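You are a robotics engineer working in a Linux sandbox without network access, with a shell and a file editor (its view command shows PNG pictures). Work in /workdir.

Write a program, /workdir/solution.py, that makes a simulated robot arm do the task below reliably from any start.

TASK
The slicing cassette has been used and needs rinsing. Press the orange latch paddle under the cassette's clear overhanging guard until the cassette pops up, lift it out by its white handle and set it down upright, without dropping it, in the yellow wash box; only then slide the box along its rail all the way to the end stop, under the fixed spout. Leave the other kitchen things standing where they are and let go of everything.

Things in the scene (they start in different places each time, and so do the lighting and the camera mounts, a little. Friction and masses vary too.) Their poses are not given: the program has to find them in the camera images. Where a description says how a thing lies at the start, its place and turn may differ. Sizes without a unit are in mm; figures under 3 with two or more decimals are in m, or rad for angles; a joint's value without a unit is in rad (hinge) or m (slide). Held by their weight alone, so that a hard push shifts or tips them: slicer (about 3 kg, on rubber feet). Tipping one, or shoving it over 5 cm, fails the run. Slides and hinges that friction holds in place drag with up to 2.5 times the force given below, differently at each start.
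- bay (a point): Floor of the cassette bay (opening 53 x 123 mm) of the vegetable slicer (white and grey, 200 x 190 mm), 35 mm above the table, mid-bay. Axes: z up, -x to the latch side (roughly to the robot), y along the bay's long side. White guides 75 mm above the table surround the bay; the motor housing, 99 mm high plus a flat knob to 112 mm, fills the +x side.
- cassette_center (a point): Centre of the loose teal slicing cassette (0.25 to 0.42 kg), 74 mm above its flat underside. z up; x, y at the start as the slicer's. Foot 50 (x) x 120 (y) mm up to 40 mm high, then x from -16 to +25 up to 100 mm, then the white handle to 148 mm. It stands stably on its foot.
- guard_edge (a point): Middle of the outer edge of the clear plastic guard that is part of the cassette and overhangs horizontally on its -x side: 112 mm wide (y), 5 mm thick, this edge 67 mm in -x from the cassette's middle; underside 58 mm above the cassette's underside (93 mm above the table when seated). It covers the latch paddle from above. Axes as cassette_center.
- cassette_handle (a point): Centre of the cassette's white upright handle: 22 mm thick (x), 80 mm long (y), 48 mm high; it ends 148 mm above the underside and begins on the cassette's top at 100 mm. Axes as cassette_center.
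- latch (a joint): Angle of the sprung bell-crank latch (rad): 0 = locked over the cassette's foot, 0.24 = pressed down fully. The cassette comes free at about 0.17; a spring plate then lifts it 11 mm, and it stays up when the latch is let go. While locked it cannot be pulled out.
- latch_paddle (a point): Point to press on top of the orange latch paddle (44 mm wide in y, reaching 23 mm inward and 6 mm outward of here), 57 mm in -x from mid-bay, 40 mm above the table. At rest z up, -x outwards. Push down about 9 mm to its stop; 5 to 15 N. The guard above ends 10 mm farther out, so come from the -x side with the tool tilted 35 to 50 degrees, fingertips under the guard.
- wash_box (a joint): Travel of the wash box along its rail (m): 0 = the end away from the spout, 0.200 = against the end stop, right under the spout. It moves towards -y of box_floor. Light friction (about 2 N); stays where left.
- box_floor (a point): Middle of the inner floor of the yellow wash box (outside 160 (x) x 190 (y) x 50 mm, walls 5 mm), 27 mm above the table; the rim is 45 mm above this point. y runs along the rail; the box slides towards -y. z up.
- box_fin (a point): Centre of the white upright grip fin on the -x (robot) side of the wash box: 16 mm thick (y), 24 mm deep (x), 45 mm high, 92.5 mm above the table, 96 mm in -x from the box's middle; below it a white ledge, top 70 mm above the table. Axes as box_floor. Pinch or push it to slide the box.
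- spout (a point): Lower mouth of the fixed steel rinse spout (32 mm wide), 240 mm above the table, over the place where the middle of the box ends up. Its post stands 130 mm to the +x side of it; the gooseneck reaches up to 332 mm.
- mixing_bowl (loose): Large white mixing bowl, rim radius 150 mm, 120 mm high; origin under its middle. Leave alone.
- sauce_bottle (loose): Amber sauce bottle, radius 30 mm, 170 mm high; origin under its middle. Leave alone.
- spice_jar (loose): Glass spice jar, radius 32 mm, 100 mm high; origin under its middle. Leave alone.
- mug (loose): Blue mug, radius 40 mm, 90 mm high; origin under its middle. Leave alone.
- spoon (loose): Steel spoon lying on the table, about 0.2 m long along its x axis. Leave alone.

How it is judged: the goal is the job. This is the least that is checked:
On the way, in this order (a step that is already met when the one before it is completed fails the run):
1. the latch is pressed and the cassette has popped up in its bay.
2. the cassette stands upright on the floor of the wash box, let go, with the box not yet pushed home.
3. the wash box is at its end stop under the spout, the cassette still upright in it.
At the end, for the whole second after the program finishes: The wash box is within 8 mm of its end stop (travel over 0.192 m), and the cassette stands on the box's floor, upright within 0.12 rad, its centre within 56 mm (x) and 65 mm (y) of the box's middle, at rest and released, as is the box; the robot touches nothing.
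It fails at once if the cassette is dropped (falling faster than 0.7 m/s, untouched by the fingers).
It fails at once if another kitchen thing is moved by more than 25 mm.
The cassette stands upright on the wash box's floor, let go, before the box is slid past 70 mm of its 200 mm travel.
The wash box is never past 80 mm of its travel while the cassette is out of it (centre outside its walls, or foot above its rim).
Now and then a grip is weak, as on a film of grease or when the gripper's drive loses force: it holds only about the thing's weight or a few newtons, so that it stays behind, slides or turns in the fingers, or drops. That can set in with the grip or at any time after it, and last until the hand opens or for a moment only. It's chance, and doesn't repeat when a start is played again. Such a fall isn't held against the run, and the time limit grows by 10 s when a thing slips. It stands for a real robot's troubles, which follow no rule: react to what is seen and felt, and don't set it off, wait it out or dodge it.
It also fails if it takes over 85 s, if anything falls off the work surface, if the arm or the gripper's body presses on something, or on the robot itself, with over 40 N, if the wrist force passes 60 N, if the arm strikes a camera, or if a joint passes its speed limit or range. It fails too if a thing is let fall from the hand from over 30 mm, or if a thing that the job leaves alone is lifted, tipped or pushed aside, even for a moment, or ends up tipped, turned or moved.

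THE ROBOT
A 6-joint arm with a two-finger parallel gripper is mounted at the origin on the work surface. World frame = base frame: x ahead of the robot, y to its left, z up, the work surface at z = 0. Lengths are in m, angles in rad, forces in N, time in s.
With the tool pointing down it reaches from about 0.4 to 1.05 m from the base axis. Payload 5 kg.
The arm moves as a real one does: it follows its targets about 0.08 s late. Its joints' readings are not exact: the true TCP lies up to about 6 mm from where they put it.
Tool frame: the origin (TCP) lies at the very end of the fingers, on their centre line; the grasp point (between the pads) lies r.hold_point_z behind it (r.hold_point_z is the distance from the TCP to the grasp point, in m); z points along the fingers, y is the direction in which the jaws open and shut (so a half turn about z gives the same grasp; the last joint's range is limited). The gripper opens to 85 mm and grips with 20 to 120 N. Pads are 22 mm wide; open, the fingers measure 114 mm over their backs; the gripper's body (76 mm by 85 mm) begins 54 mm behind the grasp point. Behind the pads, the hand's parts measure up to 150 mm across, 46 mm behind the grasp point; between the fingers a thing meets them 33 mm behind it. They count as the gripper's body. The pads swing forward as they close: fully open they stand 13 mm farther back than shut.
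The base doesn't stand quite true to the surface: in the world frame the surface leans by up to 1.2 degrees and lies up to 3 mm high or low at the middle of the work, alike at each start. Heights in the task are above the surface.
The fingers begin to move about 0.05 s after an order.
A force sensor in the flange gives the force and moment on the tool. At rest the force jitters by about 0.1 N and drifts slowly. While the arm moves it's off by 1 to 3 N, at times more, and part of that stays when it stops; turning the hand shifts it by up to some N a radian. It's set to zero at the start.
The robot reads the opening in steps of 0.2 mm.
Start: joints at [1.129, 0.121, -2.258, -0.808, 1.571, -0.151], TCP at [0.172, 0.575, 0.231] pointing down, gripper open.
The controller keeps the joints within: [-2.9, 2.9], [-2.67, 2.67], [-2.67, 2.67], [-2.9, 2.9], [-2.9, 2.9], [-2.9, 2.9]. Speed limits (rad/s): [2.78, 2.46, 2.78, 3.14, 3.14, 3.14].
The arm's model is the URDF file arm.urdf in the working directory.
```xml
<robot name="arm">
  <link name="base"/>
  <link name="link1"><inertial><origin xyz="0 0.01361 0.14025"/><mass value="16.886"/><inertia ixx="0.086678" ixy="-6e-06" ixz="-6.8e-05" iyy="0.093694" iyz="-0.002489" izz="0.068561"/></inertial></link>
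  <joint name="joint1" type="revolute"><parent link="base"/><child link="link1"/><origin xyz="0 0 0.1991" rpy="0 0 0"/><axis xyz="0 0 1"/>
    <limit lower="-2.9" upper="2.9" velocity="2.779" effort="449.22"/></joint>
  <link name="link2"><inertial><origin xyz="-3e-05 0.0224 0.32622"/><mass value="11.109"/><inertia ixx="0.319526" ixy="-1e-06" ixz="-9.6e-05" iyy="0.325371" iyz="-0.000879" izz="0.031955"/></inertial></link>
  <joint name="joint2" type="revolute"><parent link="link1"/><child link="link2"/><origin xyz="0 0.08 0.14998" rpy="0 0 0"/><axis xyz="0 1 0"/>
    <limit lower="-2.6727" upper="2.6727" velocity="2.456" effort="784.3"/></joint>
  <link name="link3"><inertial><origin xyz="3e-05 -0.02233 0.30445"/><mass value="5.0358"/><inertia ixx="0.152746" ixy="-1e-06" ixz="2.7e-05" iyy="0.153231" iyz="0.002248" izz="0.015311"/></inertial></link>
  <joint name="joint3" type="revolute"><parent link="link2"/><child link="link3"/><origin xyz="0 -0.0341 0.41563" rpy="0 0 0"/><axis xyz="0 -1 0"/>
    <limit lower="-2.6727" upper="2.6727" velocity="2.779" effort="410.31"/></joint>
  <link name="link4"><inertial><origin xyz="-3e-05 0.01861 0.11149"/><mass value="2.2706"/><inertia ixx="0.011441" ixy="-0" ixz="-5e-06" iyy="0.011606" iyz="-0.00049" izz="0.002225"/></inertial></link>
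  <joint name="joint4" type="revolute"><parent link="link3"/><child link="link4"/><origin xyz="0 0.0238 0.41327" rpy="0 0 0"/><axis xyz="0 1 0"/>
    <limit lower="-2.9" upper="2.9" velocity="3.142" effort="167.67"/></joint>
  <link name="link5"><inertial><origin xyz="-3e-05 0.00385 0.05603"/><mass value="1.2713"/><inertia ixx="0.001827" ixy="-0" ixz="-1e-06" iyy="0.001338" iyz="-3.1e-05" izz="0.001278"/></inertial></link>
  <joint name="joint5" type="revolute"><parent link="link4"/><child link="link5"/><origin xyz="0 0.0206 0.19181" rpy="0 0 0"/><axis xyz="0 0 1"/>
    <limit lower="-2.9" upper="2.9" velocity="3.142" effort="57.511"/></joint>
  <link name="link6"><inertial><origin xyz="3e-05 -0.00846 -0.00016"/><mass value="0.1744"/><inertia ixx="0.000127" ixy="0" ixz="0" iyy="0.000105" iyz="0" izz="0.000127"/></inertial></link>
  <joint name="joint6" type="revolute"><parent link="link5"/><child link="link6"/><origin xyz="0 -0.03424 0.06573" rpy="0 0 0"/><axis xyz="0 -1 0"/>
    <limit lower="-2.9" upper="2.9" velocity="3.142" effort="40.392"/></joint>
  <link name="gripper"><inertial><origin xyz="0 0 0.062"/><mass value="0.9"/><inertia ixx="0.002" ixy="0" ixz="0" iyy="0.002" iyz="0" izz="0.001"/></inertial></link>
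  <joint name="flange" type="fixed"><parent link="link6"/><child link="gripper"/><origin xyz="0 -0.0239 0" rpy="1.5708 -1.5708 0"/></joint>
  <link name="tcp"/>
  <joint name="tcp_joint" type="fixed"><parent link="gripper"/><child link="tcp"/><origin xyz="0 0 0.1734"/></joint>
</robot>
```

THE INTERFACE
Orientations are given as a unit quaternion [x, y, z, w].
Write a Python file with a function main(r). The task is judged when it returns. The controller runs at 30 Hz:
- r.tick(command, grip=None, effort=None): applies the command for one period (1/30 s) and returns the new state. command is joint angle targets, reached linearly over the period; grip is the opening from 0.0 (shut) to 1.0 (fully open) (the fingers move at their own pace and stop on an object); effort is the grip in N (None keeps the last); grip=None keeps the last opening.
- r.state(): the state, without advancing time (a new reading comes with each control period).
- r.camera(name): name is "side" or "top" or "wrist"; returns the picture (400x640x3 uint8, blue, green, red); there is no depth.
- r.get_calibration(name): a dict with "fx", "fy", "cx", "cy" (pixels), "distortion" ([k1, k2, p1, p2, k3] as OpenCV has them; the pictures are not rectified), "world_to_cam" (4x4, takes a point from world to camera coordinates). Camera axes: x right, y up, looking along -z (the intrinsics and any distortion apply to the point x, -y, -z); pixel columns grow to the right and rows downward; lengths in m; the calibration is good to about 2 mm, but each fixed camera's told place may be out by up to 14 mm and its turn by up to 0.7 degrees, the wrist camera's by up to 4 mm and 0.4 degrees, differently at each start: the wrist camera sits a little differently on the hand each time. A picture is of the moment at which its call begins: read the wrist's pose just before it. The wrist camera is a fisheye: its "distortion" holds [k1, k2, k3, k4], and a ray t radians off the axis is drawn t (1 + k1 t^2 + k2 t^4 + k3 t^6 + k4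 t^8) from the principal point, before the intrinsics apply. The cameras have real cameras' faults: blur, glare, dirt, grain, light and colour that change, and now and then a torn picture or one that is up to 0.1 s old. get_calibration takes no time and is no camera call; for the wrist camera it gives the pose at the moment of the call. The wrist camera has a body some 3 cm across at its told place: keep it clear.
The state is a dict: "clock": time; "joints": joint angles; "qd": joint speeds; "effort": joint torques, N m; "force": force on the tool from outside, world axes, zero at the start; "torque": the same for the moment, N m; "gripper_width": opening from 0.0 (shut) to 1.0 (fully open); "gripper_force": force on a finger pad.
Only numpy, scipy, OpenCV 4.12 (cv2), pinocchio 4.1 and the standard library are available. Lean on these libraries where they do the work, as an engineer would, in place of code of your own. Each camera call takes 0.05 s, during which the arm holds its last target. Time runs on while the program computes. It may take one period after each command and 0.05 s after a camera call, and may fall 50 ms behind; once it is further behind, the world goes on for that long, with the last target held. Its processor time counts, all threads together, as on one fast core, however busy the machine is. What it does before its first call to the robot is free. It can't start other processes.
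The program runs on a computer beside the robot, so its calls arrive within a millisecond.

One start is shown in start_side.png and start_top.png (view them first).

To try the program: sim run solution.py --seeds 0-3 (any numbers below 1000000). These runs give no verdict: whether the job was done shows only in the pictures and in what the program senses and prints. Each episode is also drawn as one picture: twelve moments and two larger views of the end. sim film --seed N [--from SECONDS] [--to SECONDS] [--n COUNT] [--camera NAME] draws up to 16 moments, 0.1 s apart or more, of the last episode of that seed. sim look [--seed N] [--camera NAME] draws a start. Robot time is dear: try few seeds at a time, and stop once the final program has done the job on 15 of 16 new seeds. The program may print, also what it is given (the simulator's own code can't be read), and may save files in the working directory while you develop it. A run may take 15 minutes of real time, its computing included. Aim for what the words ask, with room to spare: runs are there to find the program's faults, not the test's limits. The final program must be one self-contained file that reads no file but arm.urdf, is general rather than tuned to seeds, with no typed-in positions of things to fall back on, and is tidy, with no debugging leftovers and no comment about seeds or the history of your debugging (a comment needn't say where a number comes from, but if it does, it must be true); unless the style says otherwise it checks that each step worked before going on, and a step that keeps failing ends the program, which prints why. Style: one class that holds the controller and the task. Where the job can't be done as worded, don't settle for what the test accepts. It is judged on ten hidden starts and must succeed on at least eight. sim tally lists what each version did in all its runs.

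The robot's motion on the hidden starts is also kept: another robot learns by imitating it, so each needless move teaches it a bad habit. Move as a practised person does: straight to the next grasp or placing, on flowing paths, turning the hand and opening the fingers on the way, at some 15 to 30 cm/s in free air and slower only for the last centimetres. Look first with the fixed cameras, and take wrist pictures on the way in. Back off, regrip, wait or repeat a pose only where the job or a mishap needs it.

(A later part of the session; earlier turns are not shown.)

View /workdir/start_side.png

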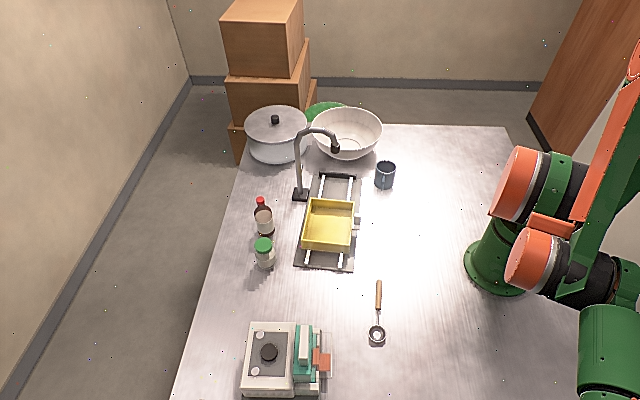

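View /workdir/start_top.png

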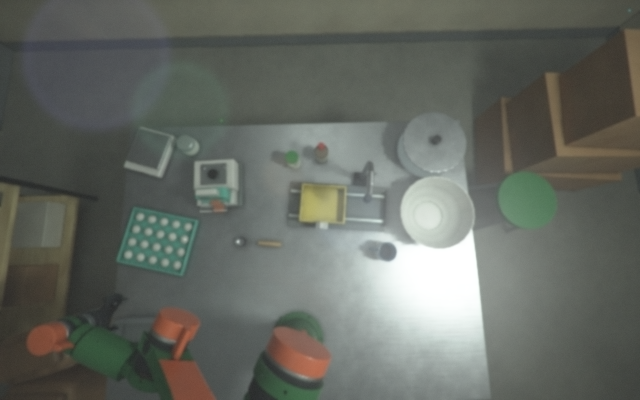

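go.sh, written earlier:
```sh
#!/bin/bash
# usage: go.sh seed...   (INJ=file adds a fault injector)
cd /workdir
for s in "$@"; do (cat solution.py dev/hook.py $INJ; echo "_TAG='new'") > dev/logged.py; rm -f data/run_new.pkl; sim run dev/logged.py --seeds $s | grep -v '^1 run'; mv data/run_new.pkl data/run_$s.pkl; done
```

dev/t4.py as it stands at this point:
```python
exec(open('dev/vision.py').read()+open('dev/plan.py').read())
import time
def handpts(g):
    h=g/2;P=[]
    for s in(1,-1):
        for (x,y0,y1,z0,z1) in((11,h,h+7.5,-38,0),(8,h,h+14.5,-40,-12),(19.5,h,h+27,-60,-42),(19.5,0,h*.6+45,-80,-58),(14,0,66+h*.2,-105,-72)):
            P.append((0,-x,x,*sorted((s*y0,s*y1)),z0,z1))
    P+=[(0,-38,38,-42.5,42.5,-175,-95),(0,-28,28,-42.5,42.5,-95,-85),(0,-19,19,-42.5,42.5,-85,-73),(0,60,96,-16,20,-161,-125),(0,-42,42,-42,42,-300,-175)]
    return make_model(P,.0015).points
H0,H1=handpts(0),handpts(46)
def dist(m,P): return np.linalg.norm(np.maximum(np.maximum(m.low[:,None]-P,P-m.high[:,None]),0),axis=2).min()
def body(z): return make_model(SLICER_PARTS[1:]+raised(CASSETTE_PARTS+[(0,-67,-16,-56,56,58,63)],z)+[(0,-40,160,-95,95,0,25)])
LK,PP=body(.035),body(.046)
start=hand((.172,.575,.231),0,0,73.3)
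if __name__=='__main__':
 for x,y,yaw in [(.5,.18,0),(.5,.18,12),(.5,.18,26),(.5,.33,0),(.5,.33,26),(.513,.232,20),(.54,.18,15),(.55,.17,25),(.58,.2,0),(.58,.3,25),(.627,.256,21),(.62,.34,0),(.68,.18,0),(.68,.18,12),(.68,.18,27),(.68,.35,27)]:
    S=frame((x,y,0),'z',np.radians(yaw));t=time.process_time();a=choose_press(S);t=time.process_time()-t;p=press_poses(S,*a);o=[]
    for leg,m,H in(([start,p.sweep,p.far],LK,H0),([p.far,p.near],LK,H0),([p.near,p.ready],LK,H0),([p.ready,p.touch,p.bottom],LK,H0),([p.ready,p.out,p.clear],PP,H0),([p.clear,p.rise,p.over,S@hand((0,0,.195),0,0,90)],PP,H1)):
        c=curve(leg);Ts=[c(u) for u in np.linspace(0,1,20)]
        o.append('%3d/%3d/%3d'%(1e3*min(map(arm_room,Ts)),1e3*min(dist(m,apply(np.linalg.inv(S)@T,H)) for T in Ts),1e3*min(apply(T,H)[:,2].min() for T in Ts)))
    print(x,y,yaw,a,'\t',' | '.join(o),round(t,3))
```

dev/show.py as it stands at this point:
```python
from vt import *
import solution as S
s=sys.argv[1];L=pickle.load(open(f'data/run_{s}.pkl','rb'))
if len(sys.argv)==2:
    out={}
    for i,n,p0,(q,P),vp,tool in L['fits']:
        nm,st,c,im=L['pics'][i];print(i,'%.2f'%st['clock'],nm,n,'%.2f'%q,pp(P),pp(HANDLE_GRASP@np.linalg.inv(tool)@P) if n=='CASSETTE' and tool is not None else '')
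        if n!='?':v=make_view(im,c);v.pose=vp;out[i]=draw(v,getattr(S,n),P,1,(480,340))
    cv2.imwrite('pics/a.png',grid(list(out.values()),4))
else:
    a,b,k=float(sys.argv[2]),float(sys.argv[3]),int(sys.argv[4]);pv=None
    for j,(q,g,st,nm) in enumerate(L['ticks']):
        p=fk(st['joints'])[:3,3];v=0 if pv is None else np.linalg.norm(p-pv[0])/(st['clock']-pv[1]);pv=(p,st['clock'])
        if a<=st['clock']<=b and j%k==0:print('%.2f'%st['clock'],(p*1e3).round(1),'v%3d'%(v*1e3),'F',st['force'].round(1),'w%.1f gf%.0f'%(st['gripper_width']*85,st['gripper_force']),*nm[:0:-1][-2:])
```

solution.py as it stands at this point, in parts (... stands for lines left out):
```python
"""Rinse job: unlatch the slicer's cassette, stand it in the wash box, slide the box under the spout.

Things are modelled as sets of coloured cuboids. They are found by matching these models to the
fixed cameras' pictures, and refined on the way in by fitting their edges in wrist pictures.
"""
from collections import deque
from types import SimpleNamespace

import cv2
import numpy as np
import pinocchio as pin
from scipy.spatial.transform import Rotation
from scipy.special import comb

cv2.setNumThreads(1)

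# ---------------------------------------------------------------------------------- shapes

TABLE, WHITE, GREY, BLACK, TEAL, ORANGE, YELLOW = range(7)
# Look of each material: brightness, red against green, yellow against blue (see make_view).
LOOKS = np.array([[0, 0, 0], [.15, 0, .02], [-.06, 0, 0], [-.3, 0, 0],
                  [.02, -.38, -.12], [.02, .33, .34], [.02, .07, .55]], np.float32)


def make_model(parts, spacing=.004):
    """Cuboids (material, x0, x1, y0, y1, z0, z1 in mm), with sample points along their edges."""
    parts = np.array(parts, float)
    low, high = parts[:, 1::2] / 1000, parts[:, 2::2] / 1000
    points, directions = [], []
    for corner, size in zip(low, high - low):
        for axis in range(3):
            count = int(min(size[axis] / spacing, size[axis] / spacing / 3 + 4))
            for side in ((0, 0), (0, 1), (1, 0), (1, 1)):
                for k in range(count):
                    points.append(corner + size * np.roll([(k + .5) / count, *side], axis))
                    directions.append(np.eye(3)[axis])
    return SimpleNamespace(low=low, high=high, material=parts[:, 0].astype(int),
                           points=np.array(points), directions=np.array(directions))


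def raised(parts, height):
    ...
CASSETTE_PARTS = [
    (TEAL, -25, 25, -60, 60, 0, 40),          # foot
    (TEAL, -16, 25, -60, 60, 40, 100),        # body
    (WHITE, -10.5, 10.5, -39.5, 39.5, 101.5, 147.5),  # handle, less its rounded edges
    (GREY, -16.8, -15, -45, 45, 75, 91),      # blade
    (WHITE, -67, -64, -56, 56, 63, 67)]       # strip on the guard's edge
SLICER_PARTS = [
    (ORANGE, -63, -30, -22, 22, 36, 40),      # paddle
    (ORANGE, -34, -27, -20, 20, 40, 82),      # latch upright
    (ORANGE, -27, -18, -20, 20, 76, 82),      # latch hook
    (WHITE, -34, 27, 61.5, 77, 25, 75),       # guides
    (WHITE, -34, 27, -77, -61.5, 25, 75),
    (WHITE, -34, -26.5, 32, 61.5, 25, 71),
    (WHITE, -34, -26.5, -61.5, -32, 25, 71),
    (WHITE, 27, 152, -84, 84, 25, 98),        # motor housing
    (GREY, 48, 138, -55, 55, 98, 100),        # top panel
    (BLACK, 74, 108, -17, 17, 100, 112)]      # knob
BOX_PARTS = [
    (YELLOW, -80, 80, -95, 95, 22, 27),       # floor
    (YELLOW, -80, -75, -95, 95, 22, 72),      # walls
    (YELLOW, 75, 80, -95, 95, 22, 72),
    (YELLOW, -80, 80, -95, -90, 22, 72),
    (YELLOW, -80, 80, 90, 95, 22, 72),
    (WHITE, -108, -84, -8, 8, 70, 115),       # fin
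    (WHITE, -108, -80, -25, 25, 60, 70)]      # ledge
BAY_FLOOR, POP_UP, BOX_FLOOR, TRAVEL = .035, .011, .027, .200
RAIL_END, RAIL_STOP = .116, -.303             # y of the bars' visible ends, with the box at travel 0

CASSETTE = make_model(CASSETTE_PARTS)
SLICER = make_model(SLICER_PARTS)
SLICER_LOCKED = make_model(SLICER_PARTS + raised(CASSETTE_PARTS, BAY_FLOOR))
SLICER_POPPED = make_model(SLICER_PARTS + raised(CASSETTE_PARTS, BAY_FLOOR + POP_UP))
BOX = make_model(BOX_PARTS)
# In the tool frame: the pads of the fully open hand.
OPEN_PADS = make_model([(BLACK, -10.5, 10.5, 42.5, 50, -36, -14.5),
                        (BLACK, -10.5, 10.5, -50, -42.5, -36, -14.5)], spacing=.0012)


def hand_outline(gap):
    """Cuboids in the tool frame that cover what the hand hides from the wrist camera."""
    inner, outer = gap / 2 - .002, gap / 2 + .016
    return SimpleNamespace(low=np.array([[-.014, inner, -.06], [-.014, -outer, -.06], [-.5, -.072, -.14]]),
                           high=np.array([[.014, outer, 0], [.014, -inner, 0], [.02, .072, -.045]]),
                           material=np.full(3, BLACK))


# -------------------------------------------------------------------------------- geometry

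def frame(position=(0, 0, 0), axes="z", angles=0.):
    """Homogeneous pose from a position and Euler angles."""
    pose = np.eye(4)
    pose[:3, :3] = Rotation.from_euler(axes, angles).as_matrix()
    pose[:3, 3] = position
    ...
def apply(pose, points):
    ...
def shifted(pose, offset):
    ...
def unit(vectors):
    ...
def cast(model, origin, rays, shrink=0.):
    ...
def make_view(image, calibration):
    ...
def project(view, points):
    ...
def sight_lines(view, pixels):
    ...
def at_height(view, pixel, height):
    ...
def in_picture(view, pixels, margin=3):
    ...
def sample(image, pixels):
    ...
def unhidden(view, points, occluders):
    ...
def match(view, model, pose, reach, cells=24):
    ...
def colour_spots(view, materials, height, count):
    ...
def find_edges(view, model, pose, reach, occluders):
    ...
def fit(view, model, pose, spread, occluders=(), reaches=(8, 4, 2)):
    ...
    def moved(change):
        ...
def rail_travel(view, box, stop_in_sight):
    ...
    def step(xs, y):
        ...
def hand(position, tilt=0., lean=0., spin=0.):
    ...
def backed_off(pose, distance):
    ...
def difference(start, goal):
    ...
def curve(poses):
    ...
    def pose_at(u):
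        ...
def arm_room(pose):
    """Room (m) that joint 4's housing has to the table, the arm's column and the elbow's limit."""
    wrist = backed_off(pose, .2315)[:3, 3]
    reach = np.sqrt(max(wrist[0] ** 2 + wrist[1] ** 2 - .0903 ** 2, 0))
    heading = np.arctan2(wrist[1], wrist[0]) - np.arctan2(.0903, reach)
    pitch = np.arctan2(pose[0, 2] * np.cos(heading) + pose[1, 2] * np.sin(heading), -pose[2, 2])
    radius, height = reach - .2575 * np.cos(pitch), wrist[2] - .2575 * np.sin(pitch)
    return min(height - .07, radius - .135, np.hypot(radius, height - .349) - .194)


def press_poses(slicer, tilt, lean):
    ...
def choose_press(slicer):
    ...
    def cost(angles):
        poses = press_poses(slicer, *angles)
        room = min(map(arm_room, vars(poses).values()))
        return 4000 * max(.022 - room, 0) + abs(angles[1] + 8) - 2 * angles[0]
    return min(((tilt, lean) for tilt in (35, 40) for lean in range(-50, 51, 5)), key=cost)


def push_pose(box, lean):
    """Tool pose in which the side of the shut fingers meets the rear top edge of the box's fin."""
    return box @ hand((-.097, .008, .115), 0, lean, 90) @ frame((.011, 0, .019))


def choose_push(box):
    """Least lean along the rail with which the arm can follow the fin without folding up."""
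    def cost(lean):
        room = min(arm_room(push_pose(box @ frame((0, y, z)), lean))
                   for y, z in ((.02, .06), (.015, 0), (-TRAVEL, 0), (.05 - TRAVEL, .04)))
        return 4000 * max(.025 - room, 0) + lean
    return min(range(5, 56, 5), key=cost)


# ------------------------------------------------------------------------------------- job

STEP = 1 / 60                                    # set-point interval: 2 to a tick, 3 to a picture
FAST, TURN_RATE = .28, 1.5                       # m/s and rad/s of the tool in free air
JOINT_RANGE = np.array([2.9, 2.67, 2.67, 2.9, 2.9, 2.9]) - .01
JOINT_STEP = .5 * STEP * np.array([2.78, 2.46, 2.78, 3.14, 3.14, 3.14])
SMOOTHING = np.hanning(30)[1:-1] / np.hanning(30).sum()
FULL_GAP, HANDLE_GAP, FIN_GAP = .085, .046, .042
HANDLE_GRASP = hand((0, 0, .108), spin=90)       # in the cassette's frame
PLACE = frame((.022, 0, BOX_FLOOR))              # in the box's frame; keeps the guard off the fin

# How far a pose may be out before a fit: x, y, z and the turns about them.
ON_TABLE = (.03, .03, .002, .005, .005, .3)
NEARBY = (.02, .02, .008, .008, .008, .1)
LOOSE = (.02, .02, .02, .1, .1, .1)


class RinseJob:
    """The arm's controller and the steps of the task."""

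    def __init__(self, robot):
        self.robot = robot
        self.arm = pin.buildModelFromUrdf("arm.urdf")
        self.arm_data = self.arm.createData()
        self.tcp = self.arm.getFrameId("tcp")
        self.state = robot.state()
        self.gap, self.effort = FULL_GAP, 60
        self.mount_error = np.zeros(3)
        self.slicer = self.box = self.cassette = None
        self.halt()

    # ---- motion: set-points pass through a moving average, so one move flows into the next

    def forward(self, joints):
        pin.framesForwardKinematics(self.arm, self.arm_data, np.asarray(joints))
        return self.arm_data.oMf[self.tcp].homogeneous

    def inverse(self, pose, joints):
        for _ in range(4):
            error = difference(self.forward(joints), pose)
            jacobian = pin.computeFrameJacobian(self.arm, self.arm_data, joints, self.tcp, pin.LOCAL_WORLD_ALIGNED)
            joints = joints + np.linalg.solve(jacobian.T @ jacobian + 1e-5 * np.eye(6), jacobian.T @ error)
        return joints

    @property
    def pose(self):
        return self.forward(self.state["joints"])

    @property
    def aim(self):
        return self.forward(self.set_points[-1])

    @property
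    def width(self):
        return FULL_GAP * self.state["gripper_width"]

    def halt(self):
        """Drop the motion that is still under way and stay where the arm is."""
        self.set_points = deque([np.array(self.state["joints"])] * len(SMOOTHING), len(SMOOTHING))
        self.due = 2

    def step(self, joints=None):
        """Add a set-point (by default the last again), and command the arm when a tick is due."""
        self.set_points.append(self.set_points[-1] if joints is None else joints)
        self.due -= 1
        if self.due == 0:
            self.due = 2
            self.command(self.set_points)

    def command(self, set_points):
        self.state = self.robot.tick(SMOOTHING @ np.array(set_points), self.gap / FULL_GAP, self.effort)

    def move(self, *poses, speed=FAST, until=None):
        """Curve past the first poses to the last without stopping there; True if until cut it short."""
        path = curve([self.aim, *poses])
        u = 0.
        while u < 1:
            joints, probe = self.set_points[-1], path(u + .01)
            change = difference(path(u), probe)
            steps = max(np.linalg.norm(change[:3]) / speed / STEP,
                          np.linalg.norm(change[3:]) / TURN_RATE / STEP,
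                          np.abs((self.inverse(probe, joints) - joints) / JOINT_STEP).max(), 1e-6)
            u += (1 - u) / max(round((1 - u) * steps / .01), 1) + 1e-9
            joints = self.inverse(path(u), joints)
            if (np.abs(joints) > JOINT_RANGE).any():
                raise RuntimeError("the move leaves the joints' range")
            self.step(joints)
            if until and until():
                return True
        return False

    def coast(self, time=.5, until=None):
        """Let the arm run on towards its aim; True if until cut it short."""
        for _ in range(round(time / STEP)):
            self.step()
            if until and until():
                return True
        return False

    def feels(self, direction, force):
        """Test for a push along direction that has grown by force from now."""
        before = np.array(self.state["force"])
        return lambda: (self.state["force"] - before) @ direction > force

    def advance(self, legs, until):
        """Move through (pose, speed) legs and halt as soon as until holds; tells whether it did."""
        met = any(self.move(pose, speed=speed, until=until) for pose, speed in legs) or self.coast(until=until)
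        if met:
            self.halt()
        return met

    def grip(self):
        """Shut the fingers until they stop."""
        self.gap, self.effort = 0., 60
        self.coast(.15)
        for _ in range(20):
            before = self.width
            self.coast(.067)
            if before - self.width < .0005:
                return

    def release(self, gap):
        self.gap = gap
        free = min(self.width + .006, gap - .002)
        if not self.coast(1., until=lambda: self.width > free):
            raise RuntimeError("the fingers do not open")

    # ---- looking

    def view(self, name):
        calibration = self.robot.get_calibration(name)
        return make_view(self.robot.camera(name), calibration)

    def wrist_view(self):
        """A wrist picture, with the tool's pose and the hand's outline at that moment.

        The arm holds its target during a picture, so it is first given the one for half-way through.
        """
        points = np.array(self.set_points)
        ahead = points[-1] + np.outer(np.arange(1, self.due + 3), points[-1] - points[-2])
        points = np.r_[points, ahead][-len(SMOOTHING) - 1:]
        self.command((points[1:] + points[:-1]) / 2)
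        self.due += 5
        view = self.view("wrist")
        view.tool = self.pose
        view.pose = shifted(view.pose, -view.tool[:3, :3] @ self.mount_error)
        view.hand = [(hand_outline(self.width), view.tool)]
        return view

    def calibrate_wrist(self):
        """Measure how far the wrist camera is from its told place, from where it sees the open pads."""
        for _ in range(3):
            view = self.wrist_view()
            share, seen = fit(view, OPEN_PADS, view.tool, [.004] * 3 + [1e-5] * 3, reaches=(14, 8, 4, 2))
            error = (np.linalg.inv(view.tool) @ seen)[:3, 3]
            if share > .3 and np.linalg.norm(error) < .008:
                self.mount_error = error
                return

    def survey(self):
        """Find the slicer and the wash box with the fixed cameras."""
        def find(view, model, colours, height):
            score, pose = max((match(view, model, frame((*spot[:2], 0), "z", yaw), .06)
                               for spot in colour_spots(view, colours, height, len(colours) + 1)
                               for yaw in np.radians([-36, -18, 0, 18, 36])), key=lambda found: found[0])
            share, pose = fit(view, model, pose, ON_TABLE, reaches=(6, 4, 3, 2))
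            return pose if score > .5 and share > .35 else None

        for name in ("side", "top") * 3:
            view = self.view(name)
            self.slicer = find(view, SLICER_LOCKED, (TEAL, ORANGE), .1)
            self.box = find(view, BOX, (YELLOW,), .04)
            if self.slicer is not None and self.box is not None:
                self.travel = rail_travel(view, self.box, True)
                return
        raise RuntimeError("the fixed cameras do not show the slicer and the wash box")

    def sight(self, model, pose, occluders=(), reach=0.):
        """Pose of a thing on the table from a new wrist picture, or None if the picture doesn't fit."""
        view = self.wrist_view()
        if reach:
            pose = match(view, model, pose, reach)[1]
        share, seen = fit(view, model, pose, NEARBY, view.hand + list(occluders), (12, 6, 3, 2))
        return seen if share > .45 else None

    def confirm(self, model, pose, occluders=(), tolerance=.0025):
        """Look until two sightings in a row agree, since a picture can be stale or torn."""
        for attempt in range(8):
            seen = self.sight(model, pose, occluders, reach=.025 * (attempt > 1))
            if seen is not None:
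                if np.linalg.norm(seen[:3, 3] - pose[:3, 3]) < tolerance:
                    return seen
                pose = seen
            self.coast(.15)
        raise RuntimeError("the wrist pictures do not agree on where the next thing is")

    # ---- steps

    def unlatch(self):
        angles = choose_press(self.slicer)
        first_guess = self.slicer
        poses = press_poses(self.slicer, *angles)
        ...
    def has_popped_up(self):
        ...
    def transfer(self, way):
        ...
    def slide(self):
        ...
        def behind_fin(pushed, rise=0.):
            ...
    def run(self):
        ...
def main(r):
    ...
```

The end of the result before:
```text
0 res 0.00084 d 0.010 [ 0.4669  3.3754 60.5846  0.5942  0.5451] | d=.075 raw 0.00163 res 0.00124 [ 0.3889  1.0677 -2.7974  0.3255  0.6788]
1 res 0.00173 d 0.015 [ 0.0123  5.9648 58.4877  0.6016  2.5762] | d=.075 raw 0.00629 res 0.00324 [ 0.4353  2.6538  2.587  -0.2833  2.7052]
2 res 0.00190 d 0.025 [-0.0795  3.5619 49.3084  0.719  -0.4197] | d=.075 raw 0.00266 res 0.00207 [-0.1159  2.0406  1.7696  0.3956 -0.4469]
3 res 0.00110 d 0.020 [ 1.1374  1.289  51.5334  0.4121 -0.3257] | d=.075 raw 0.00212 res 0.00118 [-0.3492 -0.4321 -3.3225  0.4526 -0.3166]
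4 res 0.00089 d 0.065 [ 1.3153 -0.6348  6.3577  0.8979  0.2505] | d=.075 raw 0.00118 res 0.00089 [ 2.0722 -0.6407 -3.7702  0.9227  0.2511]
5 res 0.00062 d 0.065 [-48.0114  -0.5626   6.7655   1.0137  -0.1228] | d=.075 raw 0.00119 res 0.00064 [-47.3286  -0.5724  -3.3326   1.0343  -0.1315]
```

```bash
cd /workdir; python3 - <<'E'
s=open('dev/vision.py').read()
s=s.replace("RAIL_END, RAIL_STOP = .116, -.303 ","RAIL_END, RAIL_STOP = .115, -.305 ")
s=s.replace("ORANGE, YELLOW = range(7)","ORANGE, YELLOW, RED, GREEN = range(9)")
s=s.replace("[-.3, 0, 0],\n                  [.02, -.38, -.12], [.02, .33, .34], [.02, .07, .55]]","[-.3, 0, 0], [.02, -.38, -.12],\n                  [.02, .33, .34], [.02, .07, .55], [0, .6, .3], [0, -.5, .12]]")
a=s.index("def hand_outline");b=s.index("# -------------------------------------------------------------------------------- geometry")
s=s[:a].rstrip()+'''

# What the hand must keep clear of when it picks up a fallen cassette.
CASSETTE_BULK = make_model(CASSETTE_PARTS + [(WHITE, -67, -16, -56, 56, 58, 63)])
SLICER_BULK = make_model(SLICER_PARTS + [(GREY, -40, 160, -95, 95, 0, 25)])
BOX_BULK = make_model(BOX_PARTS + [(GREY, -97, 97, -320, 165, 0, 22),          # rail
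                                   (GREY, -20, 150, -220, -135, 235, 335)])    # spout
BOTTLE_BULK = make_model([(RED, -45, 45, -45, 45, 0, 180)])
JAR_BULK = make_model([(GREEN, -45, 45, -45, 45, 0, 110)])
# Ways in which the cassette can lie: on its foot, either end, its back, or the guard's edge.
RESTING = [("x", 0), ("x", 90), ("x", -90), ("y", 90), ("y", -54), ("y", -125)]


def hand_parts(gap):
    """Cuboids of the fingers, their links, the gripper's body and the wrist, in the tool frame."""
    half = 500 * gap
    tip = -13 * (half / 42.5) ** 2.5
    finger = [(11, half, half + 7.5, tip - 38, tip), (8, half, half + 14.5, tip - 40, tip - 12),
              (19.5, half, half + 27, tip - 60, tip - 42), (17, 0, 66 + half / 5, -105, -62)]
    return [(BLACK, -x, x, *sorted((side * y0, side * y1)), z0, z1)
            for x, y0, y1, z0, z1 in finger for side in (1, -1)] + [(BLACK, -40, 40, -43, 43, -300, -92)]


def hand_outline(gap):
    """Cuboids that cover what the hand hides from the wrist camera."""
    return make_model(hand_parts(gap) + [(BLACK, -300, 20, -72, 72, -140, -48)], spacing=None)


def hand_points(gap):
    """Points on the hand and the wrist camera."""
    return make_model(hand_parts(gap) + [(BLACK, 60, 96, -16, 20, -161, -125)], spacing=.007).points


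'''+s[b:]
s=s.replace("zip(low, high - low):","zip(low, high - low) if spacing else ():")
s=s.rstrip()+'''


def find_cassette(view, near, orientations, occluders):
    """Best (score, pose) of the cassette around a place, starting from the given orientations."""
    middle = frame(-CASSETTE.points.mean(0))
    spots = [spot for spot in colour_spots(view, (TEAL,), .07, 3) if np.linalg.norm((spot - near)[:2]) < .25]
    guesses = [match(view, CASSETTE, shifted(turn @ middle, spot), .05, cells=16)
               for spot in spots[:1] for turn in orientations]
    found = [(0., None)]
    for _, pose in sorted(guesses, key=lambda guess: -guess[0])[:14]:
        for reaches in ((16, 12, 8), (8, 4, 2)):
            share, pose = fit(view, CASSETTE, pose, (.04, .04, .04, .4, .4, .4), occluders, reaches)
        found.append((share * match(view, CASSETTE, pose, .002)[0], pose))
    return max(found, key=lambda result: result[0])

'''
open('dev/vision.py','w').write(s)

s=open('dev/plan.py').read()
s=s.replace('''    """Room (m) that joint 4's housing has to the table, the arm's column and the elbow's limit."""''','''    """Least room (m) of joint 4's housing to the table and column, and of joints 3 and 6 to their limits."""''')
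s=s.replace("    return min(height - .07, radius - .135, np.hypot(radius, height - .349) - .194)",'''    link = np.array([np.cos(heading) * np.cos(pitch), np.sin(heading) * np.cos(pitch), np.sin(pitch)])
    spin = np.arccos(np.clip(link @ pose[:3, 0], -1, 1))
    return min(height - .07, radius - .135, np.hypot(radius, height - .349) - .194, .2 * (2.9 - spin))''')
s=s[:s.index('def push_pose')]+'''def push_pose(box, lean, pushed, rise=0.):
    """Tool pose in which the side of the shut fingers has pushed the box's fin on by the given length.

    The fingers draw up over the fin's edge as they go, or their pads would wedge on it.
    """
    overlap = .023 - .06 * max(pushed, 0)
    return box @ hand((-.097, .008 - pushed, .115 + rise), 0, lean, 90) @ frame((.011, 0, overlap))


def choose_push(box):
    """Least lean along the rail with which the arm can follow the fin without folding up."""
    def cost(lean):
        room = min(arm_room(push_pose(box, lean, pushed, rise))
                   for pushed, rise in ((-.02, .06), (-.02, 0), (TRAVEL, 0), (TRAVEL - .06, .04)))
        return 4000 * max(.022 - room, 0) + lean
    return min(range(0, 56, 5), key=cost)


def handle_grasp(gap=HANDLE_GAP, angle=0., flip=0.):
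    """A way to hold the handle, across its thickness or its length, turned about the jaws' axis."""
    if gap == HANDLE_GAP:
        tool = backed_off(hand((0, 0, .127), 0, angle, 90 + flip), -.019 + .00035 * abs(angle))
    else:
        tool = backed_off(hand((0, 0, .127), angle, 0, flip), -.018)
    return SimpleNamespace(tool=tool, gap=gap, width=.022 if gap == HANDLE_GAP else .080,
                           plain=gap == HANDLE_GAP and angle == 0 and flip == 0)


def clearance(points, obstacles):
    """Least distance from world points to (model, pose) pairs."""
    least = np.inf
    for model, pose in obstacles:
        local = apply(np.linalg.inv(pose), points)
        outside = np.maximum(np.maximum(model.low[:, None] - local, local - model.high[:, None]), 0)
        least = min(least, np.linalg.norm(outside, axis=2).min())
    return least


def choose_regrasp(start, cassette, box, obstacles):
    """Most upright (grasp, place in the box) that takes the cassette from any pose, or None."""
    fin = push_pose(box, choose_push(box), -.02, .1)
    points = {gap: hand_points(gap) for gap in (HANDLE_GAP, FULL_GAP)}
    places = (PLACE, frame((0, 0, BOX_FLOOR), "z", np.pi), frame((0, .04, BOX_FLOOR), "z", np.pi / 2),
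              frame((0, .04, BOX_FLOOR), "z", -np.pi / 2))
    options = []
    for gap, angle, flip in product(points, range(-75, 76, 15), (0, 180)):
        grasp = handle_grasp(gap, angle, flip)
        slant = np.degrees(np.arccos(np.clip(-(cassette @ grasp.tool)[2, 2], -1, 1)))
        if slant < 75:
            cost = np.hypot(slant, angle) + 50 * (gap == FULL_GAP) + flip / 90
            options += [(cost + 5 * rank ** 1.5, grasp, place) for rank, place in enumerate(places)]
    for _, grasp, place in sorted(options, key=lambda option: option[0]):
        take, put = cassette @ grasp.tool, box @ place @ grasp.tool
        over_take, over_put = (shifted(pose, (0, 0, CARRY_HEIGHT - pose[2, 3])) for pose in (take, put))
        close = [backed_off(pose, back) for pose in (take, put) for back in (0, .03, .06)]
        ways = [curve(ends)(u) for ends in ((start, close[2]), (over_take, over_put), (over_put, fin))
                for u in np.linspace(0, 1, 8)]
        hand_at = [apply(pose, points[grasp.gap]) for pose in close + ways[8:16]]
        if (all(arm_room(pose) > .012 for pose in close + ways)
                and hand_at[0][:, 2].min() > box[2, 3] + .004
                and clearance(hand_at[0], [(CASSETTE_BULK, cassette)]) > .002
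                and all(clearance(at, obstacles) > .003 for at in hand_at)):
            return grasp, place
    return None

'''
s=s.replace('''planning
''','''planning

FULL_GAP, HANDLE_GAP = .085, .046
CARRY_HEIGHT = .245                              # of the fingertips: the foot clears the motor housing
PLACE = frame((.020, 0, BOX_FLOOR))              # in the box's frame: keeps the guard away from the fin

''',1)
open('dev/plan.py','w').write(s)

s=open('dev/ctl.py').read()
a=s.index("SMOOTHING =");b=s.index("\n# How far a pose")
s=s[:a]+'''# Weights of the set-points' moving average, joint by joint. The second term feeds acceleration
# forward, against the sway of the three heavy joints.
WINDOW = np.hanning(30) / np.hanning(30).sum()
SMOOTHING = WINDOW[:, None] + np.outer(np.diff(np.pad(WINDOW, 1), 2) / STEP ** 2, [.002, .0042, .0017, 0, 0, 0])
'''+s[b:]
s=s.replace("        self.state = self.robot.tick(SMOOTHING @ np.array(set_points), self.gap","        self.state = self.robot.tick((SMOOTHING * set_points).sum(0), self.gap")
s=s.replace('''        self.slicer = self.box = self.cassette = None
''','''        self.slicer = self.box = self.cassette = None    # poses in the world
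        self.held = None                                 # the cassette's pose in the hand
        self.travel = None                               # of the box along its rail
        self.bystanders = []
        self.grasp, self.place = handle_grasp(), PLACE
''')
s=s.replace("def grip(self):","def grip(self, effort):").replace("self.gap, self.effort = 0., 60","self.gap, self.effort = 0., effort")
s=s.replace('''                self.travel = rail_travel(view, self.box, True)
''','''                self.travel = rail_travel(view, self.box, stop_in_sight=True)
                for model, colour, lid in ((BOTTLE_BULK, RED, .16), (JAR_BULK, GREEN, .095)):
                    self.bystanders.append((model, frame(colour_spots(view, (colour,), lid, 1)[0] * (1, 1, 0))))
''')
s=s[:s.index("    # ---- steps")]+'''    def in_bay(self, rise=POP_UP):
        return self.slicer @ frame((0, 0, BAY_FLOOR + rise))

    def has_popped_up(self):
        """Whether the raised cassette fits the wrist picture better than the locked one."""
        for _ in range(5):
            view = self.wrist_view()
            hidden = view.hand + [(CASSETTE, self.in_bay(POP_UP / 2))]
            slicer = fit(view, SLICER, self.slicer, NEARBY, hidden, (12, 6, 3))[1]
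            locked, popped = (fit(view, model, slicer, NEARBY, view.hand, (4, 2))[0]
                              for model in (SLICER_LOCKED, SLICER_POPPED))
            if max(locked, popped) > .5 and abs(popped - locked) > .08:
                return popped > locked
            self.coast(.15)
        raise RuntimeError("cannot see whether the cassette has popped up")

    def lost(self):
        return self.width < self.grasp.width - .005

    def slip(self):
        """Measure the cassette's pose in the hand anew; gives how far its foot has moved."""
        view = self.wrist_view()
        tries = []
        for drop in (0, .012, .024, .036):
            tries.append(fit(view, CASSETTE, shifted(view.tool @ self.held, (0, 0, -drop)), LOOSE, view.hand))
            if tries[-1][0] > .75:
                break
        share, seen = max(tries, key=lambda result: result[0])
        if share < .55:
            return 0.
        before, self.held = self.held, np.linalg.inv(view.tool) @ seen
        return np.linalg.norm((self.held - before)[:3, 3])

    # ---- steps

    def approach_latch(self):
        """Sweep in towards the paddle, shutting the fingers and refining the slicer's pose."""
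        angles = choose_press(self.slicer)
        first_guess = self.slicer
        poses = press_poses(self.slicer, *angles)
        self.gap, self.effort = 0., 100
        self.move(poses.sweep, poses.far)
        seen = self.sight(SLICER_LOCKED, self.slicer, reach=.04)
        self.slicer = self.slicer if seen is None else seen
        self.move(press_poses(self.slicer, *angles).near, speed=.16)
        self.slicer = self.confirm(SLICER_LOCKED, self.slicer, tolerance=.004)
        # The fixed camera's error is much the same for the box as for the slicer.
        self.box = shifted(self.box, (self.slicer - first_guess)[:3, 3])
        return angles

    def unlatch(self):
        """Press the paddle, then swing up over the handle of the popped-up cassette."""
        angles = self.approach_latch()
        for attempt in range(3):
            self.move(press_poses(self.slicer, *angles).ready, speed=.10)
            self.slicer = self.confirm(SLICER_LOCKED, self.slicer)
            poses = press_poses(self.slicer, *angles)
            self.advance([(poses.touch, .05), (shifted(poses.bottom, (0, 0, -.003 * attempt)), .022)],
                         self.feels(self.slicer[:3, 2], 17 + 5 * attempt))
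            self.move(poses.touch, poses.ready, speed=.10)
            self.move(poses.out, poses.clear, speed=.22)
            if self.has_popped_up():
                break
            self.move(poses.out, poses.near, speed=.16)
        else:
            raise RuntimeError("the cassette does not pop up when the latch is pressed")
        self.grasp, self.place = handle_grasp(), PLACE
        self.gap = self.grasp.gap
        take = self.in_bay() @ self.grasp.tool
        self.move(poses.rise, poses.over, backed_off(take, .05))
        self.move(backed_off(take, .03), speed=.13)
        self.slicer = self.confirm(SLICER_POPPED, self.slicer, tolerance=.004)
        self.cassette = self.in_bay()

    def take_handle(self):
        """Close in on the handle and grip it; tells whether it is between the pads."""
        take = self.cassette @ self.grasp.tool
        blocked = self.feels(-take[:3, 2], 15)
        if self.move(take, speed=.11 if self.grasp.plain else .03, until=blocked) or self.coast(.3, blocked):
            self.halt()
            return False
        # An upright cassette is held lightly, so that it gives if it meets something.
        self.grip(25 if self.cassette[2, 2] > .98 else 90)
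        self.held = np.linalg.inv(self.pose) @ self.cassette
        self.slip()
        return abs(self.width - self.grasp.width) < .005

    def lift(self):
        """Lift the cassette straight up; if it slides in the fingers, stand it back and grip again."""
        for _ in range(3):
            if not self.take_handle():
                return False
            rise = max(CARRY_HEIGHT - .03 - (self.aim - self.box)[2, 3], .06)
            up = self.slicer[:3, 2]
            top = shifted(self.aim, rise * up)
            snagged = self.feels(-up, 25)
            if self.move(shifted(self.aim, .055 * up), speed=.13, until=lambda: self.lost() or snagged()):
                self.halt()
                return False
            if self.slip() < .006:
                return not self.move(top, speed=.2, until=self.lost)
            self.halt()
            self.coast(.1)
            self.slip()
            if self.lost() or not self.lower(self.cassette, overshoot=.002):
                return False
            self.release(self.grasp.gap)
        return False

    def carry(self):
        """Carry the cassette to above the box, bowing away from the things behind it."""
        put = self.box @ self.place @ np.linalg.inv(self.held)
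        across, along = self.box[:3, 0], self.box[:3, 1]
        top = shifted(self.aim, (0, 0, .03))
        way = (put - top)[:3, 3]
        bow = shifted(top, min(way @ across, 0) * across + .12 * (way @ along) * along)
        over = shifted(put, (0, 0, .085))
        if (self.move(top, bow, shifted(over, -.15 * (way @ along) * along), until=self.lost)
                or self.move(over, shifted(put, (0, 0, .05)), speed=.2, until=self.lost)):
            return False
        self.box = self.confirm(BOX, self.box, [(CASSETTE, self.pose @ self.held)], tolerance=.012)
        return True

    def lower(self, goal, overshoot):
        """Lower the cassette to goal, creeping at the end until it is felt to land; False if it is lost."""
        def above(height):
            return shifted(goal @ np.linalg.inv(self.held), (0, 0, height))

        landed = self.feels(np.array([0, 0, 1]), 5.5)

        def done():
            return landed() or self.lost()

        if (self.aim - above(.02))[2, 3] > 0 and not self.move(above(.02), speed=.13, until=done):
            self.slip()
        legs = [(above(.012), .1), (above(.0035), .04), (above(-overshoot), .009)]
        self.advance([leg for leg in legs if leg[0][2, 3] < self.aim[2, 3]], done)
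        return not self.lost()

    def stands_in_box(self):
        """Whether the cassette is upright on the box's floor and leaves the hand room at the fin."""
        local = np.linalg.inv(self.box) @ self.cassette
        lean = choose_push(self.box)
        at_fin = np.vstack([apply(push_pose(self.box, lean, -back), SHUT_HAND) for back in (0, .02)])
        return (local[2, 2] > np.cos(.08) and (np.abs(local[:3, 3] - (0, 0, BOX_FLOOR)) < (.052, .06, .008)).all()
                and clearance(at_fin, [(CASSETTE_BULK, self.cassette)]) > .005)

    def set_down(self):
        """Stand the cassette on the box's floor and let go."""
        for _ in range(3):
            if not self.lower(self.box @ self.place, overshoot=.008):
                return False
            self.cassette = self.pose @ self.held
            if not self.stands_in_box():
                self.slip()
                self.cassette = self.pose @ self.held
            if self.stands_in_box():
                self.release(self.grasp.gap)
                return True
        raise RuntimeError("the cassette does not go down to the floor of the box")

    def withdraw(self, offset=(0, 0, 0)):
        """Back the open hand out and up, and come to rest pointing down above where it was."""
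        out = backed_off(self.aim, .05)
        place = self.aim[:3, 3] + offset
        place[:2] *= max(1, .5 / np.linalg.norm(place[:2]))
        self.move(out, speed=.15)
        self.move(shifted(out, (0, 0, max(.26 - out[2, 3], 0))), hand((*place[:2], .28), spin=90))
        self.coast()

    def find_again(self):
        """After losing the cassette: open the hand, rise, and look for it from above."""
        self.halt()
        near = self.pose[:3, 3]
        self.gap = self.grasp.gap
        self.coast(.2)
        self.withdraw()
        self.gap = FULL_GAP
        resting = [frame(angles=yaw) @ frame(axes=axis, angles=np.radians(angle))
                   for axis, angle in RESTING for yaw in np.radians(range(0, 360, 20))]
        tumbled = [frame(axes="xyz", angles=angles) for angles in Rotation.random(500, 0).as_euler("xyz")]
        for orientations, enough in ((resting, .6), (resting + tumbled, .45), (resting + tumbled, .3)):
            view = self.wrist_view()
            score, self.cassette = find_cassette(view, near, orientations, view.hand + [(SLICER, self.slicer)])
            if score > enough:
                return
            # Bring the likeliest place out from behind the hand.
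            target = near - (0, .08, 0) if self.cassette is None else apply(self.cassette, (0, 0, .06))
            target[:2] *= max(1, .5 / np.linalg.norm(target[:2]))
            self.move(hand((target[0], max(target[1] - .02, self.box[1, 3] - .05), .28), spin=90))
            self.coast()
        raise RuntimeError("the cassette slipped from the hand and cannot be found")

    def approach_again(self):
        """Bring the open hand in front of the handle of a cassette that may lie in any way."""
        offset = (np.linalg.inv(self.in_bay(0)) @ self.cassette)[:3, 3]
        if np.linalg.norm(offset) < .02 and self.cassette[2, 2] > .99 and not self.has_popped_up():
            self.move(press_poses(self.slicer, *choose_press(self.slicer)).sweep)
            self.unlatch()
            return
        obstacles = [(SLICER_BULK, self.slicer), (BOX_BULK, self.box), *self.bystanders]
        choice = choose_regrasp(self.aim, self.cassette, self.box, obstacles)
        if choice is None:
            raise RuntimeError("the cassette lies where the hand cannot take its handle")
        self.grasp, self.place = choice
        self.gap = self.grasp.gap
        before = backed_off(self.cassette @ self.grasp.tool, .055)
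        self.move(shifted(before, (0, 0, max(self.aim[2, 3] - before[2, 3], .02))), before, speed=.2)
        self.coast()
        view = self.wrist_view()
        share, seen = fit(view, CASSETTE, self.cassette, LOOSE, view.hand + [(SLICER, self.slicer)], (12, 6, 3, 2))
        if share > .45:
            self.cassette = seen

    def transfer(self):
        """Move the cassette from the bay into the box, taking it up again wherever it slips."""
        for _ in range(4):
            if self.lift() and self.carry() and self.set_down():
                if not self.grasp.plain:
                    self.withdraw()
                return
            print("The cassette is not in the hand; looking for it.")
            self.find_again()
            if self.stands_in_box():
                return
            self.approach_again()
        raise RuntimeError("the cassette keeps slipping from the hand")

    def slide(self):
        """Push the box by its fin until the end stop is felt, and draw the hand away."""
        view = self.wrist_view()
        share, seen = fit(view, BOX, self.box, NEARBY, view.hand + [(CASSETTE, self.cassette)], (16, 8, 4, 2))
        if share > .6:
            self.box, self.travel = seen, max(self.travel, rail_travel(view, seen, stop_in_sight=False))
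        else:
            self.box = self.confirm(BOX, self.box, [(CASSETTE, self.cassette)])
        pushing = partial(push_pose, self.box, choose_push(self.box))
        left, along = TRAVEL - self.travel, self.box[:3, 1]

        self.gap = HANDLE_GAP
        self.move(shifted(self.aim, (0, 0, max(.18 - (self.aim - self.box)[2, 3], 0))), speed=.2)
        self.move(shifted(self.aim, (0, 0, .035)), pushing(-.02, .115), pushing(-.022, .045))
        self.gap, self.effort = 0., 100
        self.move(pushing(-.022), pushing(-.004), speed=.13)
        self.move(pushing(.008), speed=.08)
        self.move(pushing(.08), speed=.17)
        legs = [(pushing(left - .022), .17), (pushing(left - .006), .06), (pushing(left + .05), .011)]
        for _ in range(3):
            stopped = self.advance([leg for leg in legs if (self.aim - leg[0])[:3, 3] @ along > 0],
                                   self.feels(along, 6))
            pushed = left + (pushing(left) - self.pose)[:3, 3] @ along
            if stopped and pushed > left - .006:
                break
        else:
            raise RuntimeError("the box does not reach its end stop")
        self.move(shifted(self.aim, .02 * along), shifted(self.aim, .025 * along + (0, 0, .04)), speed=.15)
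        self.coast()
        self.box, self.cassette = (shifted(pose, -pushed * along) for pose in (self.box, self.cassette))
        seen = self.confirm(BOX, self.box, [(CASSETTE, self.cassette)], tolerance=.006)
        if (seen - self.box)[:3, 3] @ along > .008:
            raise RuntimeError("the box has not followed the hand to the end stop")

    def run(self):
        try:
            self.survey()
            self.calibrate_wrist()
            self.unlatch()
            self.transfer()
            self.slide()
            print("Done: the cassette stands in the wash box, under the spout.")
        except RuntimeError as reason:
            print(f"Stopped: {reason}.")
            self.coast()


def main(r):
    RinseJob(r).run()
'''
s=s.replace("def withdraw(self, offset=(0, 0, 0)):","def withdraw(self):").replace("self.aim[:3, 3] + offset","self.aim[:3, 3]")
v=open('dev/vision.py').read().replace("from types import","from functools import partial\nfrom itertools import product\nfrom types import")
v=v.replace("spacing=.007).points\n","spacing=.007).points\n\n\nSHUT_HAND = hand_points(0.)\n")
open('solution.py','w').write(v+open('dev/plan.py').read()+s)
E
sed -i 's/pp(HANDLE_GRASP@/pp(handle_grasp().tool@/; s/\*nm\[:0:-1\]\[-2:\]/*nm[:0:-1][:3]/' dev/show.py
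dev/go.sh 1 11 9;  python3 dev/show.py 1;python3 dev/show.py 1 9 30 3
```

```text
seed 1: ran (15.82 s)
  peaks (forces smoothed over 0.04 s; joint_speed as a share of its limit): {'wrist_N': 20.52, 'joint_speed': 0.59}
  printed:
    Done: the cassette stands in the wash box, under the spout.
seed 1 drawn, picture: /workdir/pics/film_19_1.png
seed 11: ran (15.23 s, 0.05 s of it while the program computed)
  peaks (forces smoothed over 0.04 s; joint_speed as a share of its limit): {'wrist_N': 21.57, 'joint_speed': 0.6}
  printed:
    Done: the cassette stands in the wash box, under the spout.
seed 11 drawn, picture: /workdir/pics/film_20_11.png
seed 9: ran (16.37 s)
  peaks (forces smoothed over 0.04 s; joint_speed as a share of its limit): {'wrist_N': 33.35, 'joint_speed': 0.6}
  printed:
    Done: the cassette stands in the wash box, under the spout.
seed 9 drawn, picture: /workdir/pics/film_21_9.png
0 0.00 side SLICER_LOCKED 0.91 [627.5 253.5  -1.   -0.   -0.   21.8] 
0 0.00 side BOX 0.99 [ 506.  -118.6   -0.7    0.     0.     2.7] 
1 0.08 wrist OPEN_PADS 0.54 [169.1 573.8 232.9 180.   -0.  -73.3] 
2 1.97 wrist SLICER_LOCKED 0.77 [635.1 250.7  -4.6  -0.   -0.   21.6] 
3 2.38 wrist SLICER_LOCKED 0.83 [635.  250.5  -5.4  -0.   -0.1  21.6] 
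4 2.67 wrist SLICER_LOCKED 0.83 [634.5 250.3  -5.8  -0.2  -0.1  21.6] 
5 5.12 wrist SLICER 0.86 [634.9 250.5  -5.6  -0.2  -0.2  21.9] 
5 5.12 wrist SLICER_LOCKED 0.63 [636.1 250.3  -8.   -0.6   0.2  21.8] 
5 5.12 wrist SLICER_POPPED 0.87 [635.3 250.1  -5.9  -0.7   0.4  21.8] 
6 6.10 wrist SLICER_POPPED 0.81 [635.  250.7  -6.4  -0.3   0.2  21.5] 
7 7.02 wrist CASSETTE 0.90 [636.1 250.4  41.   -0.8  -0.1  22.2] [ 0.6 -0.8  0.6 -0.6 -0.   0.6]
8 7.43 wrist CASSETTE 0.93 [635.6 251.2  55.   -0.2   0.2  22. ] [ 0.8  0.1 -0.4  0.  -0.1  0.5]
9 9.12 wrist BOX 0.94 [ 509.8 -125.6   -5.    -0.1   -0.     1.8] 
10 9.33 wrist CASSETTE 0.79 [ 535.5 -117.    90.6   -0.9   -0.3    2.4] [ 0.4 -1.3  2.  -0.7 -0.1  0.2]
11 10.28 wrist BOX 0.88 [ 510.2 -124.4   -4.7   -0.1   -0.1    2.2] 
12 14.47 wrist BOX 1.00 [ 517.5 -315.7   -4.2   -0.1   -0.2    2.2] 
9.08 [530.9 -74.5 216.2] v235 F [ 2.   0.8 -2.9] w21.6 gf27 transfer:927 carry:828 move:598
9.23 [ 532.1 -102.8  205.8] v161 F [ 1.9  1.8 -2.9] w21.6 gf27 transfer:927 set_down:860 lower:843
9.33 [ 534.6 -115.2  196.6] v154 F [ 1.5  1.  -2.2] w21.6 gf27 transfer:927 set_down:860 lower:844
9.48 [ 534.2 -123.8  174.9] v153 F [ 1.4  1.6 -3.6] w21.6 gf27 transfer:927 set_down:860 lower:846
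9.58 [ 532.7 -125.3  161. ] v142 F [ 0.9  2.5 -2.2] w21.6 gf27 transfer:927 set_down:860 lower:846
9.68 [ 531.1 -125.2  148.9] v106 F [ 1.9  1.4 -3.3] w21.6 gf27 transfer:927 set_down:860 lower:846
9.78 [ 530.7 -125.2  141.1] v 65 F [ 1.2  1.  -3. ] w21.6 gf27 transfer:927 set_down:860 lower:846
9.88 [ 530.6 -125.2  136.3] v 39 F [ 1.4  1.5 -3.4] w21.6 gf27 transfer:927 set_down:860 lower:846
9.98 [ 530.5 -125.2  133.7] v 20 F [ 1.5  1.7 -3.5] w21.6 gf27 transfer:927 set_down:860 lower:846
10.08 [ 530.3 -125.   132.2] v 13 F [ 2.2  1.5 -2.5] w21.6 gf27 transfer:927 set_down:860 lower:846
10.18 [ 530.6 -125.1  131.7] v  3 F [ 1.8  1.6 -0. ] w22.9 gf0 transfer:927 set_down:867 release:636
10.28 [ 530.6 -125.1  132.3] v  8 F [2.  1.3 0.2] w37.2 gf0 slide:940
10.43 [ 530.9 -125.2  134. ] v 21 F [1.7 1.8 0.2] w46.0 gf0 slide:950 move:598
10.53 [ 530.8 -125.2  139. ] v 64 F [ 1.3  1.7 -1.4] w46.0 gf0 slide:951 move:598
10.63 [ 529.7 -125.1  149.2] v123 F [ 1.7  1.8 -1.3] w46.0 gf0 slide:951 move:598
10.73 [ 526.4 -124.3  164.8] v174 F [ 1.9  1.7 -0.7] w46.0 gf0 slide:951 move:598
10.83 [ 517.4 -120.6  181.7] v205 F [1.5 2.8 0.7] w46.0 gf0 slide:951 move:598
10.93 [ 499.4 -112.6  192.8] v245 F [3.  1.5 1.7] w46.0 gf0 slide:951 move:598
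11.03 [ 474.5 -102.3  194.8] v278 F [ 0.9 -0.2  0.9] w46.0 gf0 slide:951 move:598
11.13 [449.8 -92.5 189.2] v267 F [ 0.9  0.4 -1.4] w44.5 gf0 slide:953 move:598
11.23 [430.5 -84.6 177. ] v227 F [ 0.8  0.8 -1.8] w30.4 gf0 slide:953 move:598
11.33 [419.7 -80.8 161.4] v187 F [ 0.9  0.9 -2.3] w15.4 gf0 slide:953 move:598
11.43 [415.1 -80.  144.2] v175 F [ 0.5 -0.9 -3.6] w0.9 gf0 slide:953 move:598
11.53 [413.1 -80.2 127.3] v165 F [ 1.4 -1.1 -3. ] w0.0 gf0 slide:954 move:598
11.63 [412.6 -82.2 113.7] v122 F [ 1.2 -0.2 -3. ] w0.0 gf0 slide:954 move:598
11.73 [411.7 -87.2 104.4] v100 F [ 2.  -0.1 -3.6] w0.0 gf0 slide:955 move:598
11.83 [411.6 -95.7  99.6] v105 F [ 1.7 -0.2 -2.1] w0.0 gf0 slide:955 move:598
11.93 [ 412.5 -107.6   98.7] v128 F [-4.7  3.2  4.5] w-0.0 gf3 slide:955 move:598
12.03 [ 413.7 -122.    99.9] v152 F [ 1.1  4.  -3.4] w0.0 gf2 slide:955 move:598
12.13 [ 414.7 -138.7  101.7] v174 F [ 1.   4.7 -4.1] w0.0 gf2 slide:958 advance:618 <genexpr>:618
12.23 [ 415.5 -156.4  102.6] v176 F [ 0.9  5.2 -3.2] w0.0 gf2 slide:958 advance:618 <genexpr>:618
12.33 [ 416.  -173.5  102.7] v169 F [ 4.7  3.7 -3.3] w0.0 gf2 slide:958 advance:618 <genexpr>:618
12.43 [ 416.4 -190.3  103. ] v168 F [ 2.7  3.2 -2.8] w0.0 gf2 slide:958 advance:618 <genexpr>:618
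12.53 [ 416.8 -207.1  103.8] v168 F [ 1.7  4.1 -3.3] w0.0 gf2 slide:958 advance:618 <genexpr>:618
12.63 [ 417.4 -223.9  104.8] v168 F [ 1.2  4.4 -2.5] w0.0 gf2 slide:958 advance:618 <genexpr>:618
12.73 [ 418.  -240.7  105.7] v167 F [ 1.4  3.7 -2.6] w0.0 gf2 slide:958 advance:618 <genexpr>:618
12.83 [ 418.6 -256.9  106.6] v158 F [ 2.3  3.7 -3.5] w0.0 gf1 slide:958 advance:618 <genexpr>:618
12.93 [ 419.1 -270.9  107.4] v128 F [ 2.1  3.9 -2.8] w0.0 gf1 slide:958 advance:618 <genexpr>:618
13.03 [ 419.5 -280.7  107.6] v 82 F [ 2.2  3.2 -1.9] w0.0 gf2 slide:958 advance:618 <genexpr>:618
13.13 [ 419.6 -286.4  107.4] v 48 F [3.7 3.5 3.3] w0.0 gf3 slide:958 advance:618 <genexpr>:618
13.23 [ 419.6 -290.1  107.5] v 31 F [ 5.3  3.7 -0. ] w0.0 gf2 slide:958 advance:618 <genexpr>:618
13.33 [ 419.6 -292.4  107.7] v 20 F [ 4.8  3.6 -2.3] w0.0 gf2 slide:958 advance:618 <genexpr>:618
13.43 [ 419.6 -293.8  107.6] v 11 F [ 4.7  3.7 -1.1] w0.0 gf2 slide:958 advance:618 <genexpr>:618
13.53 [ 419.6 -294.9  107.6] v 11 F [ 5.   3.7 -0.1] w0.0 gf2 slide:958 advance:618 <genexpr>:618
13.63 [ 419.6 -295.6  107.5] v  3 F [ 6.6 15.3  3.1] w0.0 gf8 slide:965 move:598
13.73 [ 419.7 -295.5  107.5] v  3 F [ 4.8 13.5  1.9] w0.0 gf7 slide:965 move:598
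13.83 [ 419.7 -295.   108.6] v 19 F [ 2.  -0.3 -3.9] w0.0 gf0 slide:965 move:598
13.93 [ 419.7 -292.   112.2] v 65 F [ 1.6 -0.7 -3.4] w0.0 gf0 slide:965 move:598
14.03 [ 419.1 -283.6  118.8] v123 F [ 1.6 -0.6 -3.4] w0.0 gf0 slide:966 coast:606
14.13 [ 417.9 -275.   128.8] v132 F [ 1.8  0.  -3.5] w0.0 gf0 slide:966 coast:606
14.23 [ 417.9 -270.8  139.8] v106 F [ 1.2 -0.  -1.7] w0.0 gf0 slide:966 coast:606
14.33 [ 418.5 -270.3  147.2] v 58 F [ 1.4 -0.5 -2. ] w0.0 gf0 slide:966 coast:606
14.43 [ 419.2 -271.1  149.3] v  7 F [ 1.5 -0.1 -3.2] w0.0 gf0 slide:966 coast:606
```

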